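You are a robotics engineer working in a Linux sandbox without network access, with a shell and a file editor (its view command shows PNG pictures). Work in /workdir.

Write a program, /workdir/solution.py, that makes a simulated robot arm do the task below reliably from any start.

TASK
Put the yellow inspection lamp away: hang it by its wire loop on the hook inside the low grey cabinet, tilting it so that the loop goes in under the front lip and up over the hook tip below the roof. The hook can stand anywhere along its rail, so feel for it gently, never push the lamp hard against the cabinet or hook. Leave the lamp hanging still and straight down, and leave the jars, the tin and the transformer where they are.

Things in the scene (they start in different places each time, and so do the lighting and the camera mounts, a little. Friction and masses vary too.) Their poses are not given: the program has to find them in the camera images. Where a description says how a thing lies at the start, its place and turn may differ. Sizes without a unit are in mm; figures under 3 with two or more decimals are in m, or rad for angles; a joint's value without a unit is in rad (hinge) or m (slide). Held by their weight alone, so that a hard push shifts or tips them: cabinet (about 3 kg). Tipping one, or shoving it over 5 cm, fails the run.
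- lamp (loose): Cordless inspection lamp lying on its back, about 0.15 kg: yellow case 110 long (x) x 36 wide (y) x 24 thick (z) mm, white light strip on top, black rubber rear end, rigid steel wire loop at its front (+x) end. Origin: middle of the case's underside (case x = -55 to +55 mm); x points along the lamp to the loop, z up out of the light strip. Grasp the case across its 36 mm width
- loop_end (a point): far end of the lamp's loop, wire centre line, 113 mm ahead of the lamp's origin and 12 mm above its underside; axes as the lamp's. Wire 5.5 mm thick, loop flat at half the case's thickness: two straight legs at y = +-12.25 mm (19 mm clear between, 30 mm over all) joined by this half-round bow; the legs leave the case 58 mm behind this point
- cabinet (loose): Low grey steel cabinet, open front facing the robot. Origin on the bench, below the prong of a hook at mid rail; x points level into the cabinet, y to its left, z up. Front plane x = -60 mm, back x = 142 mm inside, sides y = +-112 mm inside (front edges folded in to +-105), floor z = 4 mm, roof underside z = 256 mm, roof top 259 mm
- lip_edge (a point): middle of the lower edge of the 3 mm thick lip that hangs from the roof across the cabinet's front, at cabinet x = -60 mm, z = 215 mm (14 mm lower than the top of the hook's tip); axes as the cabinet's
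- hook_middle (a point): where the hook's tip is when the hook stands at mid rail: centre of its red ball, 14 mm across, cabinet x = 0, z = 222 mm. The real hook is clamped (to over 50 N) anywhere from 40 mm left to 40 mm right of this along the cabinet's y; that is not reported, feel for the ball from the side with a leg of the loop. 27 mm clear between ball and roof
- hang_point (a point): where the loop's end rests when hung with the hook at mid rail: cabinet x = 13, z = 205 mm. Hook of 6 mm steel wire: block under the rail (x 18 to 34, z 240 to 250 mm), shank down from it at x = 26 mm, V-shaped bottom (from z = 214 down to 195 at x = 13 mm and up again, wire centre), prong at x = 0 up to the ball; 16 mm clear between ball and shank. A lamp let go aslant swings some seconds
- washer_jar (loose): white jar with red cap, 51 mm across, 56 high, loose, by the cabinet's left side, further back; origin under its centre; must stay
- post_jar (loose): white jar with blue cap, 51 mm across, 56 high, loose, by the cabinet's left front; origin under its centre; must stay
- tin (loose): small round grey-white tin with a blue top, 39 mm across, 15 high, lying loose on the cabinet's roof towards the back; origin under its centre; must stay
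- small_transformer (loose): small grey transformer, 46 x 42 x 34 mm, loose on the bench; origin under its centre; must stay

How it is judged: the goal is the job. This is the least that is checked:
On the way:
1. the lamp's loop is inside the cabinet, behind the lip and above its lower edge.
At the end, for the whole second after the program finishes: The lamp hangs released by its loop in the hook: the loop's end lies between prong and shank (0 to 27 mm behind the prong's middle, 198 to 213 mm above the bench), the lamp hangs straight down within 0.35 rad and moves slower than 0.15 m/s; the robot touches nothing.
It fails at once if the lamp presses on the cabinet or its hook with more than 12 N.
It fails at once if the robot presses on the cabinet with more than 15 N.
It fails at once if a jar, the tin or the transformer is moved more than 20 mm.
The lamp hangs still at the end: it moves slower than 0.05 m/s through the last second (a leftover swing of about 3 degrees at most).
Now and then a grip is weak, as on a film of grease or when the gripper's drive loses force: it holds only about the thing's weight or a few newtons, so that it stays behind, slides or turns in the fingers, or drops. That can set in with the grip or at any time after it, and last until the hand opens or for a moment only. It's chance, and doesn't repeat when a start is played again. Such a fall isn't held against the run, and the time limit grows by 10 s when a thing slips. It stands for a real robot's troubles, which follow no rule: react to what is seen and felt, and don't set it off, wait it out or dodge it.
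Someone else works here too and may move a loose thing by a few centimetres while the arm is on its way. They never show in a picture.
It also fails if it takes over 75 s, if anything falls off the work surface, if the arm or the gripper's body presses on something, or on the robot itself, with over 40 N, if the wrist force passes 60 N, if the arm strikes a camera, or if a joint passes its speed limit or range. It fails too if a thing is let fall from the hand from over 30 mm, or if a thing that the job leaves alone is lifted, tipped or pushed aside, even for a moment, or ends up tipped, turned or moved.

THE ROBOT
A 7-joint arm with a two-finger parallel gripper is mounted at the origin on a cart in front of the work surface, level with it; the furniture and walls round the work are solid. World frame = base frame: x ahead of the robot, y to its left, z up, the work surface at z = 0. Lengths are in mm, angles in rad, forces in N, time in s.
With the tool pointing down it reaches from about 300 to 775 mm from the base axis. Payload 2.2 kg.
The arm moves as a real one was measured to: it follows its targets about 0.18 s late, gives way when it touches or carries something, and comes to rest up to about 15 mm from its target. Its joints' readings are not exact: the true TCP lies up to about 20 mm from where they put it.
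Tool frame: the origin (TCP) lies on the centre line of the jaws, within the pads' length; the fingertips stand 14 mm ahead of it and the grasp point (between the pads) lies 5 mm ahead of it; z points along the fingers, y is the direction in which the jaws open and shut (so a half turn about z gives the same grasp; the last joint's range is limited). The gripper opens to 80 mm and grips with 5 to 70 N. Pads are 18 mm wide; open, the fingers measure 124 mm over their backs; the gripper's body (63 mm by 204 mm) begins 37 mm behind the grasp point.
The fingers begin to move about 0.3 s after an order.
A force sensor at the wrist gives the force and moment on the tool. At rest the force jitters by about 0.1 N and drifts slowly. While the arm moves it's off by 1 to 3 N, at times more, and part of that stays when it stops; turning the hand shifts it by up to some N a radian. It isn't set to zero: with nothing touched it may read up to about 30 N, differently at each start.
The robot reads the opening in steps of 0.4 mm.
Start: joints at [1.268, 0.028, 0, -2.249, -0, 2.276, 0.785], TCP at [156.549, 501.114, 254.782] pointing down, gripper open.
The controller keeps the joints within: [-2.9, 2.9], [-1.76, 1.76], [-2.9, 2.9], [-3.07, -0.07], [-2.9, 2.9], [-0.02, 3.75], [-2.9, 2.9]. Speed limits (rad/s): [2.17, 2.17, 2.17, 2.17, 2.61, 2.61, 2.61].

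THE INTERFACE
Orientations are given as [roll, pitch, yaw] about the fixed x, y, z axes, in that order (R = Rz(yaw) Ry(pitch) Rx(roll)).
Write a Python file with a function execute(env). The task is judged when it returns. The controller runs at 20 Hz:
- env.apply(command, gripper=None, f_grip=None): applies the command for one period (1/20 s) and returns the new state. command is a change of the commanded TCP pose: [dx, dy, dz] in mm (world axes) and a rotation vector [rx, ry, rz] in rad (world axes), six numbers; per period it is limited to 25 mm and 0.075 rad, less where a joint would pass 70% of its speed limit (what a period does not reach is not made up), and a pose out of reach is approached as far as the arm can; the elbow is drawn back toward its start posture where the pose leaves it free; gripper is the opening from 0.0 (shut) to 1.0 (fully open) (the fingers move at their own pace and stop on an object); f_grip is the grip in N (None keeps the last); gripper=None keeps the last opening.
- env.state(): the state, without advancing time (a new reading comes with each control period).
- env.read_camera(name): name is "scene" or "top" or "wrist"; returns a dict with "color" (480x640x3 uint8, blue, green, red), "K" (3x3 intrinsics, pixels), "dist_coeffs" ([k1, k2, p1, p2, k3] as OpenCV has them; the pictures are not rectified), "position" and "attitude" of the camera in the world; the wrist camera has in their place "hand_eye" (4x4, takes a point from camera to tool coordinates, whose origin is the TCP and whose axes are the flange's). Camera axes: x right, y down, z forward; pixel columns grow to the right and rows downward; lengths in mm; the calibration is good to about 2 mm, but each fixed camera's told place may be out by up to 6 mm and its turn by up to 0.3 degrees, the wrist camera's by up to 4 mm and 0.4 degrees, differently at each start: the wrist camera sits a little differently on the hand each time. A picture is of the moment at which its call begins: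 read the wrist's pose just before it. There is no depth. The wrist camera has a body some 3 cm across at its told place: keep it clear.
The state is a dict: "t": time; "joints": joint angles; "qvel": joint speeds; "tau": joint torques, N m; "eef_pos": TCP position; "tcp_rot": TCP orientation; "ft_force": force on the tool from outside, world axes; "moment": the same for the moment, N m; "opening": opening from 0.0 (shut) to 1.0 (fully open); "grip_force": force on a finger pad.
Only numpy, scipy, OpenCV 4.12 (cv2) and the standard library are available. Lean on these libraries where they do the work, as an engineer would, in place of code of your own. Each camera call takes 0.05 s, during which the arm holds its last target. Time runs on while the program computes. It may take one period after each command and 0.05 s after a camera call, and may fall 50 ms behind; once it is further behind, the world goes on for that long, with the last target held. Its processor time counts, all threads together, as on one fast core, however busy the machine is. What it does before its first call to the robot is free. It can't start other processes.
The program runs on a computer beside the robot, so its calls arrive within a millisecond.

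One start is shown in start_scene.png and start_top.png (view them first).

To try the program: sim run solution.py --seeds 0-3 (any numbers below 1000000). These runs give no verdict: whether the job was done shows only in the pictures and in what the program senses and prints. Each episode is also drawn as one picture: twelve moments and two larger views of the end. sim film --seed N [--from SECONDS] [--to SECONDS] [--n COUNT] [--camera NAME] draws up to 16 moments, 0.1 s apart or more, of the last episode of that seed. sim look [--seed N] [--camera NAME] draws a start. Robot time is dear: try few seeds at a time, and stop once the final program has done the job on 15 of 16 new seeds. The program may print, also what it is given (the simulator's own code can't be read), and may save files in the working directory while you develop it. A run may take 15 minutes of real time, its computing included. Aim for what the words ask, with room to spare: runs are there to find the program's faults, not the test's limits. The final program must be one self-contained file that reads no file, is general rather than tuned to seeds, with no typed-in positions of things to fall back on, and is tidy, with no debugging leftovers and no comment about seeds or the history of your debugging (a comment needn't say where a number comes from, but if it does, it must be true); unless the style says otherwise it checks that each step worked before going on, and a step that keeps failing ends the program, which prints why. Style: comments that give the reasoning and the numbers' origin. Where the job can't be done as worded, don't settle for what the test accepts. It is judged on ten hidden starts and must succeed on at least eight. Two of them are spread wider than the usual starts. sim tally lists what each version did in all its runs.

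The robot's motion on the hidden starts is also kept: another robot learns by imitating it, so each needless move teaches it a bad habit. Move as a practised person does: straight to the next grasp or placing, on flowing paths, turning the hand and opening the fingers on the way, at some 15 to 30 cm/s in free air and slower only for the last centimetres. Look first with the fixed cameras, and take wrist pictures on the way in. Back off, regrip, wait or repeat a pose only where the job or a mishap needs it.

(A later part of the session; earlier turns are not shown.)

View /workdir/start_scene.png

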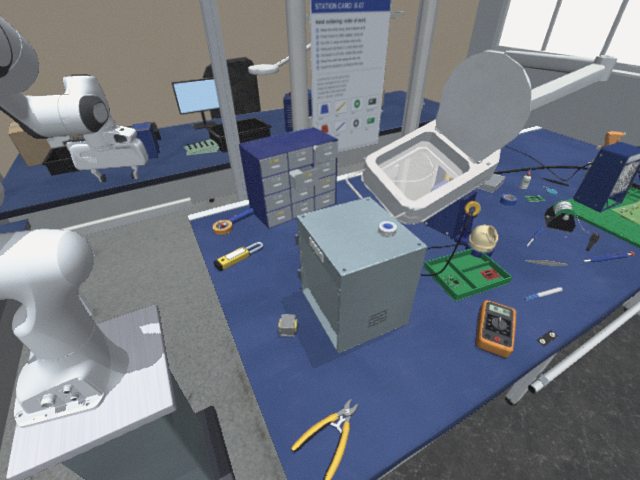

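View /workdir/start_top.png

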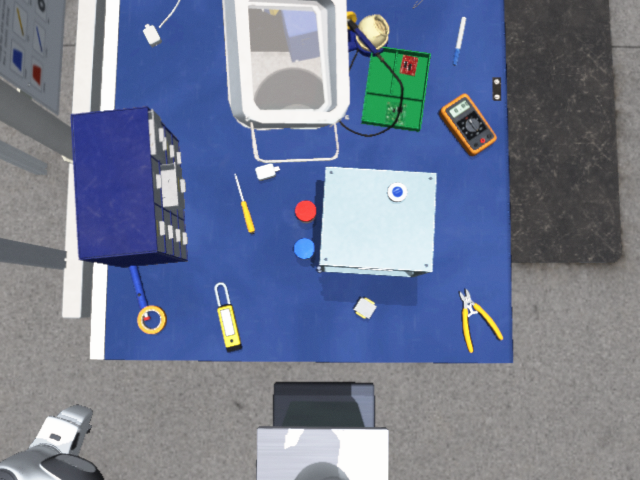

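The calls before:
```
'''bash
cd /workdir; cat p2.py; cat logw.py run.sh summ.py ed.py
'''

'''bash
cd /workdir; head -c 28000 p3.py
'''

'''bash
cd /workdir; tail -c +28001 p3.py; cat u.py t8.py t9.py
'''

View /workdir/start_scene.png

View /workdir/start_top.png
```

```text


# ---------------------------------------------------------------- the arm

class Arm:
    """Steers the measured pose to a goal and keeps the force sensor zeroed."""

    # Share of a command not yet carried out after 1, 2, ... periods (from recorded moves).
    OUTSTANDING = np.array([1, 0.88, 0.72, 0.53, 0.36, 0.22, 0.12, 0.06, 0.02])
    # Friction, load and joint limits leave an error of several mm. Each period takes back GAIN of
    # it, and the command leads by LEAD times it, so that a stuck joint comes free soon.
    GAIN, LEAD = 0.25, 1.2
    TURN_SPEED = 1.05  # rad/s on average; the peak stays within what a command and joint 7 allow

    def __init__(self, env):
        self.env, self.state = env, env.state()
        self.goal = self.tool
        self.tip = np.zeros(3)  # the point of the tool frame whose place matters most
        self.commands = np.zeros((len(self.OUTSTANDING), 6))  # the latest first
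        self.lead = np.zeros(6)
        self.turning = 0.0  # intended turn not yet carried out
        self.readings = [self.wrench]
        self.zero = self.wrench

    @property
    def tool(self):
        return pose(self.state["eef_pos"], self.state["tcp_rot"])

    @property
    def expected(self):
        """Where the tool will be once it has carried out the commands already given."""
        return moved(self.tool, self.OUTSTANDING @ self.commands)

    @property
    def wrench(self):
        return np.r_[self.state["ft_force"], self.state["moment"]]

    @property
    def load(self):
        return self.wrench - self.zero

    @property
    def opening(self):
        return 80 * self.state["opening"]

    @property
    def time(self):
        return self.state["t"]

    def tare(self):
        self.zero = np.mean(self.readings, axis=0)

    def error(self, tool):
        return np.r_[transform(self.goal, self.tip) - transform(tool, self.tip), difference(self.goal, tool)[3:]]

    def step(self, goal=None, **fingers):
        """One period. The correction acts on the expected pose, so that the arm's lag does not make
        it overshoot, and is eased in fast moves, where the expectation is less exact."""
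        goal = self.goal if goal is None else goal
        then, self.state = self.time, self.env.state()
        for _ in range(round((self.time - then) / PERIOD)):  # periods spent on pictures
            self.commands = np.vstack([np.zeros(6), self.commands[:-1]])
        under_way = self.OUTSTANDING @ self.commands
        ease = 1 / (1 + norm(under_way[:3]) / 20 + norm(under_way[3:]) / 0.1)
        advance = difference(goal, self.goal)
        correction = max(ease, 0.4) * self.GAIN * limited(self.error(self.expected), 20, 0.12)
        lead = ease * self.LEAD * limited(difference(self.goal, self.expected), 3, 0.012)
        command = limited(advance + correction + lead - self.lead, 25, 0.075)
        self.commands = np.vstack([command - lead + self.lead, self.commands[:-1]])  # friction uses up the lead
        self.state, self.goal, self.lead = self.env.apply(command, **fingers), goal, lead

        # Turning the hand shifts the sensor's zero (measured: some N and 1.5 N m per radian), so the
        # zero may follow the reading by a little more than that.
        self.readings = self.readings[-2:] + [self.wrench]
        self.turning = 0.8 * self.turning + norm(advance[3:])
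        slack = 0.2 * self.turning * np.repeat([5, 2], 3)
        self.zero = self.zero + np.clip(self.load, -slack, slack)

    def halt(self):
        """Stay where the arm is, which takes back the commands not yet carried out."""
        self.step(self.tool)

    def plan(self, place, start, waypoints):
        """A smooth path through the waypoints that never overshoots one, and the times they are passed."""
        points = np.array([start] + [point for point, _ in waypoints], float)
        # Turn the way round that joint 7 can go: it turns against the hand's yaw and with its bearing.
        # The range is shifted down by 0.7 because the elbow helps out at the lower limit.
        joint = np.array([bearing(place(point)) for point in points]) - points[:, 5]
        joint += self.state["joints"][6] - joint[0]
        reachable = np.r_[joint[0], wrapped(joint[1:] + 0.7) - 0.7]
        points[:, 5] += joint - reachable

        legs = np.diff(points, axis=0)
        turns = np.maximum(norm(legs[:, 3:], axis=1), 0.9 * np.abs(np.diff(reachable)))
        spans = np.maximum(norm(legs[:, :3], axis=1) / [speed for _, speed in waypoints], turns / self.TURN_SPEED)
        for end in (0, -1):  # time to gather speed and to lose it
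            spans[end] += min(0.25, 0.3 * spans[end])
        times = np.r_[0, np.cumsum(spans + 0.01)]
        slopes = PchipInterpolator(times, points).derivative()(times)
        slopes[[0, -1]] = 0
        return CubicHermiteSpline(times, points, slopes), times

    def follow(self, frames, waypoints, watch=None, tolerance=None):
        """Move through waypoints, each ([x, y, z, roll, pitch, yaw], speed up to it in mm/s).
        frames() gives (base, offset), and the tool goes to base @ waypoint @ offset; either may be
        revised by pictures on the way. watch(progress) is called every period with the number of
        waypoints passed, as a fraction, and halts the move by returning True. With a tolerance,
        the move ends only when the arm is about that near. Returns whether it ran to its end."""
        def place(point):
            base, offset = frames()
            return base @ pose(point[:3], point[3:]) @ offset

        base, offset = frames()
        path, times = self.plan(place, coordinates(inv(base) @ self.goal @ inv(offset)), waypoints)
        clock, deadline = 0.0, self.env.state()["t"] + 1.5 * times[-1] + 5
        while self.time < deadline:
            # A revised estimate is blended in rather than jumped to.
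            behind = difference(self.goal, place(path(min(clock, times[-1]))))
            behind -= limited(0.3 * behind, 5, 0.03)
            # The path waits for an arm that a joint limit holds back, and makes up half a picture's time.
            error = self.error(self.expected)
            pace = np.clip(2 - max(norm(error[:3]) / 15, norm(error[3:]) / 0.07), 0.05, 1)
            clock += pace * PERIOD * (1.5 if self.env.state()["t"] > self.time else 1)
            self.step(moved(place(path(min(clock, times[-1]))), behind))
            if watch and watch(np.interp(clock, times, range(len(times)))):
                self.halt()
                return False
            if clock >= times[-1]:
                remaining = norm(self.error(self.tool)[:3]) + norm(behind[:3])
                if tolerance is None or remaining < tolerance + 2 * (clock - times[-1]):
                    return True
        raise Failure("the arm cannot follow its path")

    def set_fingers(self, opening, force=None):
        """Order the fingers and wait until they have moved and stopped."""
        self.step(gripper=opening / 80, f_grip=force)
        start = self.time
        while self.time < start + 2:
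            before = self.opening
            self.step()
            if self.time > start + 0.4 and abs(self.opening - before) < 0.2:  # they start 0.3 s late
                break

_execute=execute
def execute(env):
    import pickle,traceback
    L={'s':[],'c':[]}
    class W:
        def apply(s,c,gripper=None,f_grip=None):
            r=env.apply(c,gripper=gripper,f_grip=f_grip);L['s'].append(dict(r,cmd=np.array(c),g=gripper));return r
        def state(s): return env.state()
        def read_camera(s,n):
            st=env.state();c=env.read_camera(n);(__import__('sys')._getframe(2).f_code.co_name!='hanging_lamp' or round(st['t']*20)%80<2) and L['c'].append((n,st,c));return c
    globals()['LOG']=L;globals()['ENV']=env;L['tr']=[];L['dbg']=[]
    try: _execute(W())
    except Exception: traceback.print_exc(file=__import__('sys').stdout)
    finally:
        k=int(L['c'][0][2]['position'][0]*1000)
        L['c']=L['c'][:2]+L['c'][2:][-62:]
        pickle.dump(L,open(f'/workdir/d/run_{k}.pkl','wb'));print('LOGKEY',k)

np.set_printoptions(precision=2,suppress=True,linewidth=170)
def CD(T): c=coordinates(T);c[3:]*=57.3;return c
def DBG(*a): LOG['dbg'].append((ENV.state()['t'],*a))
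def TR(n,j): LOG['dbg'].append((j.arm.time,'TR',n,j.loop_position(),j.loop_force(),j.arm.error(j.arm.tool)[:3]))
#!/bin/bash
# usage: run.sh seeds files...
s=$1; shift; cat "$@" logw.py > dev.py
sim run dev.py --seeds $s | tee last.txt
awk '/^seed/{s=$2; sub(":","",s)} /LOGKEY/{system("mv d/run_"$2".pkl d/r"s".pkl")}' last.txt
import pickle,sys,numpy as np
np.set_printoptions(precision=1,suppress=True,linewidth=200)
for k in sys.argv[1:]:
    L=pickle.load(open(f'd/r{k}.pkl','rb'));D=L['dbg'];print('==',k)
    g=lambda n:[r for r in D if r[1]==n];tr=lambda n:[r for r in g('TR') if r[2].startswith(n)]
    for r in g('rooms'):print('  rooms',round(r[0],1),r[2])
    for r in g('take halted'):print('  halted',r)
    for r in g('grasp'):print('  grasp',round(r[0],1),r[2],r[3],'pads',g('pads')[0][2][:3],round(g('pads')[0][3],2),'lamp sup',np.round([x[3] for x in g('lamp')],2).tolist())
    if g('cab'):
        C=g('cab');P=np.array([r[3] for r in tr('in')]);T=np.array([r[0] for r in tr('in')]);m=(P[:,0]>-66)&(P[:,0]<-50)&(P[:,1]<100)
        if m.any():
            c=[r for r in C if r[0]<T[m][0]-.2];e=[r for r in C if r[0]<=T[-1]][-1]
            print('  cab',e[2],'err at lip',(c[-1][2]-e[2])[:3] if c else None,'z at lip',P[m,2].max().round(1),'sup min',np.sort([r[3] for r in C])[:3].round(2).tolist(),'held max',max(r[2] for r in g('held')).round(1))
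    for n in('in','feel','over','seat'):
        R=tr(n)
        if R:
            F=np.array([r[4] for r in R]);P=np.array([r[3] for r in R]);print(f'  {n} t {R[0][0]:.1f}-{R[-1][0]:.1f} F',abs(F).max(0),end='')
            if n=='feel':print(' pre',F[:-3,1].max(initial=0).round(2),'xz',P[:,[0,2]].min(0),P[:,[0,2]].max(0),end='')
            if n=='over':
                m=np.array([float(r[2][5:])>2.3 for r in R])
                if m.any():print(' late',abs(F[m]).max(0),'ball',np.hypot(P[m,0],P[m,2]-222).min().round(1),'max',P[m][:,[0,2]].max(0),end='')
    print()
    for r in g('seat'):print('  hook',[None if x[2] is None else round(float(x[2]),1) for x in g('hook')],'seat',*r[2:6],round(r[6],1),'end',g('swing')[-1][2:] if g('swing') else None)
    Q=np.array([s['joints'] for s in L['s']]);print('  q',Q.min(0).round(2).tolist(),Q.max(0).round(2).tolist())
def rep(f,*prs):
    s=open(f).read()
    for a,b in zip(prs[::2],prs[1::2]):
        assert s.count(a)==1,(s.count(a),a)
        s=s.replace(a,b)
    open(f,'w').write(s)
```

```text


class Landmark:
    """A thing on the bench, placed in the frame that the joint readings give. Those are out by up
    to 20 mm and a degree or two, but alike for nearby postures, so a place seen by the wrist camera
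    is right for the hand. It is trusted less the further the joints have moved since."""

    def __init__(self, edges, T):
        self.edges, self.T = edges, T
        self.covariance = spread((12, 12, 8), (1, 1, 2))
        self.joints = None  # at the last sighting

    @property
    def seen(self):
        return self.joints is not None

    def update(self, view, joints):
        travel = norm(joints - self.joints) if self.seen else 0
        covariance = self.covariance + spread(0.5 + 5 * travel, 0.05 + 0.3 * travel)
        T, covariance, support = self.edges.fit(view, self.T, covariance)
        DBG('lamp' if self.edges is LAMP else 'cab', CD(T), support, np.sqrt(np.diag(covariance))[:3])
        if support > 0.7:
            self.T, self.covariance, self.joints = T, covariance, joints
        return support > 0.7


# ---------------------------------------------------------------- the job

# The grasp: 13 mm from the rear end keeps the whole 18 mm pad on the case. At a lean of 34 degrees
# and 3.5 mm above the lamp's middle, both the gripper's body over the case and the fingertips over
# the bench keep about 3 mm.
GRASP_X, GRASP_Z, LEAN = -42.0, 3.5, rad(34)
REACH = LOOP_END[0] - GRASP_X  # from the pads to the loop's end
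GRIP_FORCE = 65.0  # the lamp's weight acts some 45 mm ahead of the pads and must not turn it
OPEN = 64.0  # 14 mm to each side of the case, yet narrow enough to miss things lying beside it

# The lamp's tilt above level. Under the lip a flat tilt keeps the wrist within reach of a near
# cabinet. At 44 degrees there are 14 mm to spare between loop over ball and case under lip. At 53
# the gripper's body is still about 10 mm outside the cabinet; any flatter means more swing.
TILT_ENTRY, TILT_HOOK, TILT_RELEASE = rad(38), rad(44), rad(53)
SWEEP_START = RAIL + LEG_TO_BALL + 5  # 5 mm clear of a hook at the rail's left end

# Balls (x, y, z, radius) in the tool frame that stand for the hand when clearances are checked.
HAND = np.array([(0, y, 0, 13) for y in (-38, 38)]  # fingers
                + [(0, y, -62, 32) for y in (-72, -36, 0, 36, 72)]  # body
                + [(x, y, -36, 5) for x in (-18, 18) for y in np.linspace(-98, 98, 11)]  # its lower edges
                + [(85, -21, -80, 16)]  # camera
                + [(0, 55, -125, 34), (0, 0, -125, 48), (0, 0, -190, 50), (0, 0, -255, 55)])  # wrist


def grasp(x=GRASP_X, lean=LEAN, turn=0.0):
    """The tool's pose in the lamp's frame; the grasp point lies 5 mm ahead of the TCP."""
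    return pose((x, 0, GRASP_Z), (0, lean, turn)) @ pose(rpy=(np.pi, 0, np.pi)) @ pose(-5 * Z)


def by_ball(along, above):
    """Cabinet x, z of a point given from the ball's centre, along the tilted lamp and across it."""
    c, s = np.cos(TILT_HOOK), np.sin(TILT_HOOK)
    return along * c - above * s, BALL_Z + along * s + above * c


# Where the loop's end is held to feel for the ball: the ball is abreast of a leg's straight part
# (which begins 12 mm from the end), and the leg a little low, where it would still meet the prong.
FEELER = by_ball(17, -2.5)


class Job:
    def __init__(self, env):
        self.env = env
        self.top = self.top_view()
        self.hand_eye = self.calibrate()
        self.bench = 0.0  # the bench's height according to the joint readings
        self.lamp = self.on_side = None
        if not self.spot_lamp(self.top):
            raise Failure("the top camera does not show the lamp")
        self.cabinet = Landmark(CABINET, find_cabinet(self.top))
        self.mat, self.clutter = find_clutter(self.top, self.lamp.T, self.cabinet.T)
        self.clutter += find_drawers(self.top)
        self.arm = Arm(env)
        self.grasped = self.held = None  # the lamp's pose in the tool frame, at the grasp and now
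        self.first_fit = None  # what the wrist picture gave for that pose at the grasp
        self.hook_y = None
        self.last_look = self.cabinet_sighted = -np.inf

    # ------------------------------------------------------------ looking and feeling

    def top_view(self):
        shot = self.env.read_camera("top")
        return View(shot, pose(shot["position"], shot["attitude"]))

    def calibrate(self):
        """The wrist camera's told place is out by up to 4 mm; the open pads show by how much."""
        shot = self.env.read_camera("wrist")
        view = View(shot, np.array(shot["hand_eye"], float))
        shift, _, support = PADS.fit(view, np.eye(4), spread(2.5, 0.1))
        DBG('pads', CD(shift), support)
        return inv(shift) @ view.camera if support > 0.6 else view.camera

    def wrist_view(self):
        """Returns the view, and the tool's pose and the joints at that moment."""
        state = self.env.state()
        tool = pose(state["eef_pos"], state["tcp_rot"])
        view = View(self.env.read_camera("wrist"), tool @ self.hand_eye)
        body_row = view.project(transform(tool, [(22, 25, -32)]))[0, 1]  # the gripper body's edge
        view.hidden[int(body_row):] = 255
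        self.last_look = state["t"]
        return view, tool, np.array(state["joints"])

    def look_due(self, interval):
        return self.arm.time - self.last_look > interval - PERIOD / 2

    def spot_lamp(self, view, bench=0.0):
        found = find_lamp(view, bench)
        if found:
            self.lamp, self.on_side = Landmark(LAMP, found[0]), found[1]
        return bool(found)

    def look_at_lamp(self):
        """Update the lying lamp, searching the whole wrist picture if it is not where it was."""
        view, _, joints = self.wrist_view()
        if not (self.lamp.seen and self.lamp.update(view, joints)):
            if not self.spot_lamp(view, self.bench):
                return False
            if not self.on_side:
                self.lamp.update(view, joints)
        return True

    def fit_in_hand(self, view, tool):
        """The pads fix the lamp's roll and yaw; it can only slide between them and pitch."""
        T, _, support = LAMP.fit(view.relative_to(tool), self.grasped, spread((2, 0.5, 2), (0.05, 3, 0.05)))
        return T if support > 0.6 else None

    def lamp_in_hand(self, view, tool):
        """Only the lamp's rear end shows now. That gives its pitch less well than the pictures
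        before the grasp did, so the fit serves to tell the change since the grasp."""
        fit = self.fit_in_hand(view, tool)
        if fit is None:
            raise Slipped("the lamp has turned or slid in the fingers")
        return fit @ inv(self.first_fit) @ self.grasped

    def mind_lamp(self, interval):
        """Check the lamp's seat in the fingers, and with the same picture the cabinet's place."""
        if self.arm.opening < 30:
            raise Slipped("the lamp has left the fingers")
        if not self.look_due(interval):
            return
        view, tool, joints = self.wrist_view()
        now = self.lamp_in_hand(view, tool)
        shift = norm(transform(now, LOOP_END) - transform(self.grasped, LOOP_END))
        DBG('held', shift, CD(inv(self.grasped) @ now))
        if shift > 12:
            raise Slipped("the lamp has turned in the fingers")
        self.held = now if shift > 3 else self.grasped  # less is within the fit's scatter
        self.look_at_cabinet(view, tool, joints)

    def look_at_cabinet(self, view, tool, joints):
        fingers = np.r_[corners((-10, 10), (-32, 32), (-6, 10)), corners((-12, 12), (-42, 42), (-32,))]
        view.hide(transform(tool, fingers))
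        view.hide(transform(tool @ self.held, corners((RUBBER_END - 1, -25), (-19, 19), (-12, 12))))
        sill = transform(self.cabinet.T, [corners((FRONT + 25,), np.linspace(-SIDE, SIDE, 20), (0,))])
        if view.shows(view.project(sill)).mean() < 0.35:
            return
        if not self.cabinet.update(view, joints):
            anew = Landmark(CABINET, search_cabinet(view, self.cabinet.T))
            if not anew.update(view, joints):
                return
            self.cabinet = anew
        self.cabinet_sighted = self.last_look

    def loop_force(self):
        """Force on the loop in the cabinet's axes, worked out from the moment, which over this lever
        is some three times as steady as the force reading. It lacks the part along the lever."""
        sensor = -205 * Z  # the moment is about this point of the tool frame (measured by touches)
        lever = self.arm.tool[:3, :3] @ (transform(self.held, LOOP_END - 10 * X) - sensor) / 1000
        return np.cross(self.arm.load[3:], lever) / (lever @ lever) @ self.cabinet.T[:3, :3]

    def pressing(self, limit):
        """Whether the loop feels more than the limit, or the hand 2 N more (its error in motion)."""
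        return norm(self.loop_force()) > limit or norm(self.arm.load[:3]) > limit + 2

    # ------------------------------------------------------------ places

    def loop_position(self, held=None):
        held = self.held if held is None else held
        return transform(inv(self.cabinet.T) @ self.arm.tool @ held, LOOP_END)

    def loop_frames(self):
        """For Arm.follow: waypoints are poses of the loop's end in the cabinet's frame."""
        self.arm.tip = transform(self.held, LOOP_END)
        return self.cabinet.T, inv(self.held @ pose(LOOP_END))

    def hook_frames(self):
        """The same, with y counted from the hook."""
        base, offset = self.loop_frames()
        return base @ pose(self.hook_y * Y), offset

    def loop_at(self, xz, y, tilt=TILT_HOOK):
        """Waypoint of the loop's end. Where the cabinet is turned far from the arm's bearing, joint 7
        would reach its limit; a few degrees of sideways lean hand that turn to joint 5 (the factors
        come from a kinematic model of the arm). The lamp is let go without that lean."""
        hand = self.cabinet.T @ pose((-105, -RAIL, 0))
        excess = np.clip(bearing(hand) - coordinates(hand)[5] + 0.35, -0.45, 0)
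        roll = 0.4 * excess if tilt < TILT_RELEASE else 0
        return coordinates(pose((xz[0], y, xz[1]), (roll, 0, 0)) @ pose(rpy=(0, -tilt, 0)))

    def clearance(self, tool, balls=HAND):
        """Least gap to the cabinet (whose hinges add 8 mm on the left) and the other things."""
        gaps = []
        for T, low, high in [(self.cabinet.T, (FRONT, -SIDE, 0), (BACK, SIDE + 8, ROOF))] + self.clutter:
            centres = transform(inv(T) @ tool, balls[:, :3])
            gaps.append(norm(centres - np.clip(centres, low, high), axis=1) - balls[:, 3])
        return np.min(gaps)

    def room_for(self, lamp, x, lean, turn):
        """Clearance of a grasp, or -1 if joint 7 or the wrist could not take it up."""
        aside = wrapped(bearing(lamp) - coordinates(lamp)[5] - turn - 2) + 2
        if not -0.8 < aside < (1.8 if lean else 4.6):
            return -1.0
        return self.clearance(lamp @ grasp(x, lean, turn))

    def best_grasp(self, options):
        """The first option with ample room, else the roomiest, or None if all are too tight."""
        rooms = []
        for option in options:
            rooms.append(self.room_for(self.lamp.T, *option))
            if rooms[-1] > 15:
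                return option
        DBG('rooms', np.array(rooms))
        return options[np.argmax(rooms)] if max(rooms) > 5 else None

    def shift_hand(self, shifts, speed, watch=None):
        """Move the hand without turning it, by shifts from where it is along the cabinet's axes."""
        base = self.cabinet.T
        frames = base, inv(base) @ self.arm.goal
        return self.arm.follow(lambda: frames, [((*shift, 0, 0, 0), speed) for shift in shifts], watch)

    # ------------------------------------------------------------ taking the lamp

    def pick_up(self):
        # Where a neighbour is in the way the hand comes in askew, and the closing jaws turn the lamp.
        options = [(GRASP_X, LEAN, turn) for turn in (0, -0.15, 0.15, -0.3, 0.3)]
        for _ in range(6):
            if self.on_side:
                self.tip_over()
            elif not self.best_grasp(options):
                self.move_to_free_spot()
            elif self.take(options) and self.measure_grasp():
                return
        raise Failure("the lamp could not be grasped")

    def take(self, options):
        """Come down on the lamp, looking on the way, and close the jaws. Returns the grasp made, or
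        None if the lamp turned out to lie otherwise or something was touched."""
        arm, choice = self.arm, self.best_grasp(options)
        lean = choice[1]

        def frames():
            return self.lamp.T @ pose(choice[0] * X, choice[2] * Z), grasp(0, choice[1])

        def watch(progress):
            nonlocal choice
            if progress < 1.2:
                arm.tare()
            if 0.85 < progress < 2.8 and self.look_due(0.25):
                before = self.lamp
                sighted = self.look_at_lamp()
                if self.lamp is not before:  # found anew: there must be height left to steer there
                    revised = self.best_grasp(options)
                    far = norm(self.lamp.T[:2, 3] - before.T[:2, 3]) > 8
                    if not revised or self.on_side or (far and progress > 1.8):
                        return True
                    choice = revised
                if progress > 2 and not sighted and (self.lamp.seen or lean > 0):
                    return True
            return norm(arm.load[:3]) > 8

        # At first the hand is nearly upright, so that the camera sees the whole lamp.
        waypoints = [((25, 0, 125, 0, min(0, rad(12) - lean), 0), 260),
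                     ((10, 0, 35, 0, -0.1 * lean, 0), 160), ((0, 0, 0, 0, 0, 0), 70)]
        if lean <= 0:  # among other things: straight down
            waypoints = [((0, *point[1:]), speed) for point, speed in waypoints]
        arm.tip = np.zeros(3)
        arm.step(gripper=OPEN / 80)
        if not arm.follow(frames, waypoints, watch, tolerance=2):
            DBG('take halted', arm.load)
            return None
        arm.set_fingers(0, GRIP_FORCE)
        DBG('closed', choice, arm.opening, arm.load)
        if 33 < arm.opening < 39:
            return choice
        arm.set_fingers(OPEN)
        return None

    def measure_grasp(self):
        """Find the lamp's pose in the closed hand. Its pitch is that of the lamp lying on the bench;
        the jaws have squared and centred it, and the picture gives its place between them."""
        view, tool, _ = self.wrist_view()
        x, _, z, _, pitch, _ = coordinates(grasp() @ inv(tool) @ self.lamp.T @ pose(GRASP_X * X))
        guess = inv(grasp()) @ pose((x, 0, z), pitch * Y) @ pose(-GRASP_X * X)
        self.grasped = self.held = LAMP.fit(view.relative_to(tool), guess, spread((2, 1, 2), 0.05))[0]
        self.first_fit = self.fit_in_hand(view, tool)
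        DBG('grasp', CD(grasp() @ guess), CD(grasp() @ self.held), self.first_fit is not None and CD(grasp() @ self.first_fit))
        if self.first_fit is None or norm((grasp() @ self.held)[:3, 3]) > 5:
            self.arm.set_fingers(OPEN)
            return False
        self.lamp.T = tool @ self.held
        self.bench = self.lamp.T[2, 3] - 12
        if not self.cabinet.seen:
            self.cabinet.T[2, 3] = self.bench
        return True

    # ------------------------------------------------------------ hanging it

    def way_to_cabinet(self):
        """Lift, then swing round the cabinet's left front corner, no wider than needed. The last
        waypoint is high enough for the wrist camera to see the cabinet's floor past the lamp."""
        base, offset = self.loop_frames()
        lifted = coordinates(inv(base) @ self.arm.goal @ inv(offset)) + (-10, 0, 80, 0, rad(-6), 0)
        balls = np.r_[HAND, [(*self.arm.tip, 16)]]
        for y in np.clip(lifted[1], SWEEP_START + 5, 170) + np.arange(0, 161, 40):
            via = self.loop_at((-95, 250), y, rad(40))
            between = lifted + np.outer(np.linspace(0.3, 1, 6), via - lifted)
            if all(self.clearance(base @ pose(p[:3], p[3:]) @ offset, balls) > 35 for p in between) or y > lifted[1]:
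                break
        return [(lifted, 170), (via, 250)]

    def bring_inside(self):
        """Carry the lamp over, pass the loop 16 mm under the lip and push it up beside the rail's end."""
        arm = self.arm
        way_in = [(self.loop_at((-76, 195), SWEEP_START + 3, TILT_ENTRY), 170),
                  (self.loop_at((-45, 196), SWEEP_START, rad(41)), 100),
                  (self.loop_at(FEELER, SWEEP_START), 80)]
        approach = self.way_to_cabinet()

        def watch(progress):
            entering = progress - len(approach)
            if entering < 0.5:
                arm.tare()
            self.mind_lamp(0.25)
            TR('in %.1f' % progress, self)
            return self.pressing(2.5) or (entering > 0.9 and arm.time - self.cabinet_sighted > 1.5)

        for _ in range(3):
            if arm.follow(self.loop_frames, approach + way_in, watch, tolerance=4):
                return
            print("The way into the cabinet was not clear; backing out to look again.")
            arm.follow(self.loop_frames, [(self.loop_at((-50, 195), SWEEP_START), 60)] * int(self.loop_position()[0] > -50)
                       + [(self.loop_at((-105, 200), SWEEP_START, TILT_ENTRY), 100)])
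            self.cabinet = Landmark(CABINET, pose(self.bench * Z) @ find_cabinet(self.top_view()))
            approach = [(self.loop_at((-95, 300), 30, rad(48)), 120)]
        raise Failure("the loop could not be brought into the cabinet")

    def feel_for_hook(self, place):
        """Sweep the loop to the right until its right leg touches the ball."""
        start, end = self.loop_position()[1], LEG_TO_BALL - RAIL - 12
        self.hook_y, side = None, [0.0]
        self.arm.tare()

        def watch(_):
            TR('feel', self)
            # The arm's own jolts can read as 0.5 N or so, but unlike a touch they do not last.
            side.append(self.loop_force()[1])
            if min(side[-2:]) > 0.7 or side[-1] > 2:
                self.hook_y = self.loop_position()[1] - LEG_TO_BALL
                return True
            if side[-1] < 0.7:
                self.mind_lamp(0.6)
            return self.pressing(2.5)

        self.arm.follow(self.loop_frames, [(self.loop_at(place, y), 22) for y in (start - 4, end + 4, end)], watch)
        DBG('hook', self.hook_y)
        return self.hook_y is not None

    def hook_on(self):
        """Lift the loop round and over the ball, lower it between ball and shank, steepen the lamp,
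        and set the loop down in the V. If it catches, or nothing carries it, go back the same way."""
        arm, passed, slipped = self.arm, 0, False
        # Over the ball the wire's centre keeps 14 mm or more from the ball's, 4 more than touching.
        over = [(self.loop_at(by_ball(11, 4), LEG_TO_BALL + 3), 40),
                (self.loop_at(by_ball(5, 14), LEG_TO_BALL - 4), 40),
                (self.loop_at(by_ball(10, 14), 0), 40),
                (self.loop_at(by_ball(15, 7), 0), 20),
                (self.loop_at(by_ball(16, -2), 0), 20),
                (self.loop_at((14.5, 220), 0), 25),
                (self.loop_at((HANG_X, HANG_Z + 7), 0, TILT_RELEASE), 10)]

        def mind_slip():
            # Once the loop is round the ball a weak grip only lets it down into the hook.
            nonlocal slipped
            try:
                self.mind_lamp(0.4)
            except Slipped:
                if passed < 3 or arm.opening < 30:
                    raise
                slipped = True

        def threading(progress):
            nonlocal passed
            passed = int(progress)
            TR('over %.1f' % progress, self)
            if passed >= 3:  # give way sideways, so that the ball centres the loop
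                side = self.loop_force()[1]
                self.hook_y += 0.4 * (side - np.clip(side, -0.5, 0.5))
            mind_slip()
            return self.pressing(3.5 if passed else 6)

        def landed(_):
            TR('seat', self)
            support.append(self.loop_force()[2])
            return min(support[-3:]) > 0.6 or self.pressing(3)

        carried, support = False, [0.0]
        if arm.follow(self.hook_frames, over, threading):
            arm.tare()
            down = [(self.loop_at((HANG_X, HANG_Z - 8), 0, TILT_RELEASE), 12)]
            carried = not arm.follow(self.hook_frames, down, landed, tolerance=1) and support[-1] > 0.6
        now = self.lamp_in_hand(*self.wrist_view()[:2])
        slipped |= norm(self.loop_position(now) - self.loop_position()) > 5
        x, _, z = self.loop_position(now if slipped else None)
        DBG('seat', carried, slipped, self.loop_position(), self.loop_position(now), self.hook_y)
        if (carried or slipped) and abs(x - HANG_X) < 10 and abs(z - HANG_Z) < 8:
            return True
        print("The loop is not in the hook; feeling for it again.")
        back = over[:passed][::-1] + [(self.loop_at(by_ball(-10, 2), LEG_TO_BALL + 6), 40)]
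        arm.follow(self.hook_frames, back, lambda progress: progress > 1 and self.pressing(6))
        return False

    def hang(self):
        self.bring_inside()
        place = FEELER
        for _ in range(3):
            if self.feel_for_hook(place):
                if self.hook_on():
                    return
                y, back = min(SWEEP_START + 4, self.hook_y + LEG_TO_BALL + 14), []
            else:
                print("The loop did not meet the ball; feeling lower, for the hook's wire.")
                y, place = SWEEP_START + 4, by_ball(14, -12)
                back = [(self.loop_at(by_ball(-25, -5), self.loop_position()[1]), 60)]
            again = [(self.loop_at(by_ball(-25, -5), y), 80), (self.loop_at(place, y), 50)]
            self.arm.tare()
            if not self.arm.follow(self.loop_frames, back + again, lambda _: self.pressing(4), tolerance=2):
                raise Failure("the loop is caught inside the cabinet")
        raise Failure("the loop could not be put on the hook")

    def let_go(self):
        """Open, and draw the hand up and back to where its camera sees the hanging lamp."""
        self.arm.set_fingers(OPEN)
        self.arm.tip = np.zeros(3)
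        self.shift_hand([(-35, 0, 80)], 150)

    def hanging_lamp(self):
        """Cabinet x, y of the lower end of the yellow case if it shows below the hook, else None."""
        view = self.wrist_view()[0].relative_to(self.cabinet.T)
        space = corners((FRONT, 110), (self.hook_y - 45, self.hook_y + 45), (40, 150))
        region = cv2.fillConvexPoly(np.zeros_like(view.hidden), cv2.convexHull(np.int32(view.project(space))), 255)
        mask = cv2.morphologyEx(view.yellow() & region & ~view.hidden, cv2.MORPH_OPEN, np.ones((3, 3), np.uint8))
        columns = np.flatnonzero(mask.any(0))
        if len(columns) < 15:
            return None
        row = int(np.percentile(mask[:, columns].argmax(0), 25))  # the picture is upside down
        column = np.nonzero(mask[row:row + 12])[1].mean()
        return view.on_plane((column, row), HANG_Z - LOOP_END[0] + RUBBER_SEAM)[0]

    def await_rest(self, deadline):
        """The hand cannot reach the hanging lamp to steady it, so watch the swing die away. The
        allowed 3 degrees are 8 mm at the case's lower end; wait for less than half of that."""
        track = []
        while self.arm.time < deadline:
            self.arm.step()
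            track = track[-9:] + [self.hanging_lamp()]  # a second: more than one swing of 0.7 s
            places = [place for place in track if place is not None]
            if len(track) == 10 and not places:
                raise Slipped("the lamp does not hang on the hook")
            if len(places) == 10:
                swing = norm(np.ptp(places, axis=0)) / 2
                DBG('swing', np.mean(places, 0), np.ptp(places, axis=0) / 2)
                if swing < 3.5:
                    if norm(np.mean(places, axis=0) - (HANG_X - 12, self.hook_y)) > 25:
                        raise Failure("the lamp has come to rest, but not straight below the hook")
                    return
        raise Failure("the lamp is still swinging and time is up")

    # ------------------------------------------------------------ after a mishap

    def droop(self):
        """The angle by which the lamp has turned about the pads."""
        view, tool, _ = self.wrist_view()
        view, fits = view.relative_to(tool), []
        for angle in rad(np.arange(0, 141, 14)):
            guess = self.grasped @ pose(GRASP_X * X, angle * Y) @ pose(-GRASP_X * X)
            T, _, support = LAMP.fit(view, guess, spread((3, 0.5, 3), (0.05, 6, 0.05)))
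            fits.append((support, difference(T, self.grasped)[4]))
        DBG('droop', np.array(fits).T)
        return max(fits)[1]

    def lay_down(self):
        """Put a lamp that has turned in the fingers back where it lay. The pads go down an arc about
        the loop's old place, so the loop meets the bench first and the bench turns the lamp flat."""
        arm = self.arm
        frames = self.lamp.T @ pose(GRASP_X * X), inv(self.grasped @ pose(GRASP_X * X))
        x, y, z = (inv(frames[0]) @ arm.tool @ inv(frames[1]))[:3, 3]
        arc = [((REACH * (1 - np.cos(a)), 0, REACH * np.sin(a), 0, -a / 2, 0), 130) for a in rad([90, 70, 45, 20])]
        if np.hypot(x, y) < 70:  # hardly under way: straight back down
            way = [((0, 0, min(z, 20), 0, 0, 0), 130)]
        else:
            carry = REACH + 70  # a dangling loop passes over the jars
            x, _, z = transform(inv(self.cabinet.T) @ arm.tool, 5 * Z)
            if self.loop_position()[1] < SIDE + 40:  # the loop has to come out under the lip first
                turned = self.grasped @ pose(GRASP_X * X, self.droop() * Y) @ pose(-GRASP_X * X)
                loop = self.loop_position(turned)
                back, up = min(-40, FRONT - 25 - loop[0]), min(carry - z, 195 - loop[2])
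                self.shift_hand([(-25, 0, up), (back, 0, up), (back - 5, 0, carry - z)], 130)
            else:
                self.shift_hand([(0, 0, carry - z)], 200)
            way = [((REACH, 0, carry - 12, 0, rad(-45), 0), 180)] + arc

        def watch(progress):
            if progress < 1:
                arm.tare()
            return arm.opening < 30 or norm(arm.load[:3]) > 20

        if arm.opening > 30:
            arm.follow(lambda: frames, way + [((0, 0, 1, 0, 0, 0), 60)], watch, tolerance=2)

    def recover(self):
        """After a slip: get the lamp out of the hand and find where it lies."""
        arm = self.arm
        arm.tip = np.zeros(3)
        arm.halt()
        if 30 < arm.opening < 45:
            self.lay_down()
        laid = 30 < arm.opening < 45
        arm.set_fingers(OPEN)
        if laid:
            return
        self.shift_hand([(-40, 0, 230 - arm.tool[2, 3])], 200)
        if self.spot_lamp(self.wrist_view()[0], self.bench) or self.spot_lamp(self.top_view()):
            return
        # Swing the arm about its base, out of the top camera's way.
        frames = np.eye(4), arm.goal
        arm.follow(lambda: frames, [((0, 0, 60, 0, 0, 1.0 - bearing(arm.goal)), 30)])
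        if not self.spot_lamp(self.top_view()):
            raise Failure("the lamp has fallen where the cameras do not show it")

    def free_spot(self):
        """The nearest place on bare mat, left of the cabinet, with ample room for the leaning grasp."""
        footprint = corners(np.arange(-70, 131, 10), np.arange(-35, 36, 7), (0,))
        spots = [pose((x, y, self.bench + 12)) for x in range(400, 541, 20) for y in range(40, 301, 20)]
        for spot in sorted(spots, key=lambda spot: norm(spot[:3, 3] - self.lamp.T[:3, 3])):
            columns, rows = np.int32(self.top.project(transfor
```

```text
m(spot, footprint))).T
            if self.mat[rows, columns].all() and self.room_for(spot, GRASP_X, LEAN, 0) > 35:
                return spot
        raise Failure("there is no free place to lay the lamp")

    def move_to_free_spot(self):
        """The leaning hand has no room where the lamp lies: move it with a plain grasp first."""
        options = [(x, lean, turn) for lean in (0, rad(-18)) for x in (0, -20, 20, -42, 42) for turn in (0, np.pi)]
        if not self.best_grasp(options):
            raise Failure("the lamp lies where the hand cannot reach it")
        spot, choice = self.free_spot(), self.take(options)
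        if not choice:
            return
        arm = self.arm
        frames = np.eye(4), inv(self.lamp.T) @ arm.tool
        lifted = coordinates(self.lamp.T) + (0, 0, 75, 0, 0, 0)
        way = [(lifted, 150)]
        x, y, _ = (inv(self.cabinet.T) @ self.lamp.T)[:3, 3]
        if y < SIDE + 60 and x > FRONT - 140:  # draw it clear of the cabinet before turning it
            way.append((lifted + np.r_[self.cabinet.T[:3, 0] * (FRONT - 140 - x), 0, 0, 0], 200))
        way += [(coordinates(spot) + (0, 0, z, 0, 0, 0), speed) for z, speed in ((75, 250), (15, 150), (-12, 35))]

        def touched_down(progress):
            if progress < len(way) - 1.7:
                arm.tare()
            return arm.load[2] > 4 or arm.opening < 30

        arm.follow(lambda: frames, way, touched_down)
        if arm.opening < 30:
            raise Slipped("the lamp has left the fingers")
        self.lamp = Landmark(LAMP, spot)
        arm.set_fingers(OPEN)
        self.shift_hand([(0, 0, 35)], 150)

    def tip_over(self):
        """A lamp that fell on its narrow side is tipped flat by a push on its upper edge."""
        arm, lamp = self.arm, self.lamp.T
        strokes = [(x, lean, turn, side) for x in (0, -35, 35) for lean in (0, rad(-18))
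                   for turn in (0, np.pi) for side in (-1, 1)]

        def room(stroke):
            *hold, side = stroke
            return min(25, *(self.room_for(lamp @ pose((0, side * y, 20)), *hold) for y in (-45, 15)))

        x, lean, turn, side = stroke = max(strokes, key=room)
        if room(stroke) < 5:
            raise Failure("the lamp lies on its side where the hand cannot reach it")
        arm.step(gripper=0)
        # The fingertips pass 27 mm above the bench: under the standing case's top, over the fallen one's.
        way = [((0, side * y, z, 0, 0, 0), speed)
               for y, z, speed in ((-42, 90, 250), (-42, 21, 120), (5, 21, 50), (10, 170, 200))]
        arm.follow(lambda: (lamp, grasp(x, lean, turn)), way)
        arm.set_fingers(OPEN)
        self.lamp, self.on_side = Landmark(LAMP, lamp @ pose(side * 30 * Y)), False
        self.look_at_lamp()


def execute(env):
    try:
        job, deadline = Job(env), 73.0  # the last of the 75 s is needed for the judging
        for _ in range(4):
            try:
                job.pick_up()
                job.hang()
                job.let_go()
                job.await_rest(deadline)
                print("The lamp hangs still on the hook.")
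                return
            except Slipped as mishap:
                print(f"Mishap: {mishap}; taking it again.")
                job.recover()
        raise Failure("the lamp keeps slipping")
    except Failure as failure:
        print(f"Stopped: {failure}.")
from p1 import *
import pickle,sys,time
from scipy.optimize import least_squares as ls
np.set_printoptions(precision=2,suppress=True,linewidth=190)
def cd(T): c=coordinates(T);c[3:]*=57.3;return c
def res(M,v,T):
    p,n,s,_,so=M.match(v,T,spread(1,1),3);ix=M.found;e=((s-v.project(transform(T,p)))*n).sum(1)
    return ' '.join(f'{i}:{np.median(e[ix==i]):+.2f}({(ix==i).sum()})' for i in np.unique(ix))
def draw(M,v,T):
    im=cv2.resize(v.image,None,fx=2,fy=2);p,n,s,ix,so=M.match(v,T,spread(1,1),3)
    im[cv2.resize(v.hidden,None,fx=2,fy=2)>0]//=2
    for a in v.project(transform(T,M.point)): cv2.circle(im,tuple(np.int32(a*2+1)),1,(0,0,255),-1)
    for a in s: cv2.circle(im,tuple(np.int32(a*2+1)),1,(0,255,0),-1)
    return im
def views(f):
    L=pickle.load(open(f'd/{f}.pkl','rb'));c=L['c'][1][2] if f!='a5' else pickle.load(open('d/s5.pkl','rb'))['wrist']
    w=View(c,np.array(c['hand_eye']));T,P,q=PADS.fit(w,np.eye(4),spread(3,.1));HE=inv(T)@w.camera;V=[]
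    for n,s,c in L['c'][2:]:
        if n!='wrist':continue
        tool=pose(s['eef_pos'],s['tcp_rot']);v=View(c,tool@HE);v.tool=tool;v.s=s;v.t=s['t']
        v.hidden[int(v.project(transform(tool,[(22,25,-32)]))[0,1]):]=255;V.append(v)
    return V
def hold(v):
    v.hide(transform(v.tool,np.r_[corners((-10,10),(-32,32),(-6,10)),corners((-12,12),(-42,42),(-32,))]));v.hide(transform(v.tool,corners((-10,18),(-19,19),(-4,13))))
from u import *
for k in sys.argv[1:]:
    c=pickle.load(open(f'd/r{k}.pkl','rb'))['c'][0][2];t=View(c,pose(c['position'],c['attitude']));l=find_lamp(t)[0];C=find_cabinet(t);print(k,cd(l),cd(C))
    for b in find_clutter(t,l,C)[1]+find_drawers(t): print('   ',cd(b[0])[[0,1,5]],np.array(b[2]))
    print(transform(b[0],corners(*list(zip(*b[1:]))[:2],(0,))).round())
from u import *
R=[]
for f in('r0','r1','r3','r4','b2'):
    L=pickle.load(open(f'd/{f}.pkl','rb'));V=views(f);G=[]
    for r in L['dbg']:
        if r[1]=='lamp':
            v=[v for v in V if abs(v.t+.05-r[0])<.03]
            if not v:continue
            if G and r[0]-G[-1][0].t>.5: R.append(G);G=[]
            G.append((v[0],pose(r[2][:3],rad(r[2][3:]))))
    R.append(G)
R=[G for G in R if len(G)>=5 and G[0][0].tool[2,3]>120];print([len(G) for G in R])
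p=np.array([-55.5,-43,55,3,18,12,3.])
def pts(M,v,T):
    eye=transform(inv(T),v.camera[:3,3]);a=np.cross(M.along,M.point-eye);a/=norm(a,axis=1,keepdims=True);a*=np.where((a*M.faces.sum(1)).sum(1,keepdims=True)<0,-1,1);return M.point+a*M.radius[:,None]
O=[]
for i,G in enumerate(R):
    for v,T in G:
        P,n,s,_,_=LAMP.match(v,T,spread(1,1),3);A=pts(LAMP,v,T);ix=[np.argmin(norm(A-x,axis=1)) for x in P];O.append((i,v,T,np.array(ix),n,s))
NP=10
def f(x,pr=False):
    M=lamp_edges(*(p+x[:7]));E=[];b=np.where(M.cue==yellowness,x[7],np.where(M.cue==greyness,x[8],x[9]))
    for k,(i,v,T,ix,n,s) in enumerate(O):
        T0=moved(R[i][1][1],x[NP+6*i:NP+6+6*i]*[1,1,1,.01,.01,.01]);j=x[NP+6*len(R)+3*k:][:3]
        T=moved(T0,np.r_[j,0,0,0]);e=((v.project(transform(T,pts(M,v,T)[ix]))-s)*n).sum(1)+b[ix];E+=[e,j*[.3,.3,1]]
        if pr and i<3:print(i,round(v.tool[2,3]),cd(T0),j,e.std().round(2))
    return np.concatenate(E+[x[:NP]*[.3,.3,3,.1,.3,.5,.1,.3,.3,.3]])
r=ls(f,np.zeros(NP+6*len(R)+3*len(O)),loss='soft_l1',f_scale=.5,max_nfev=15);print(p+r.x[:7],r.x[7:NP]);f(r.x,True)
```

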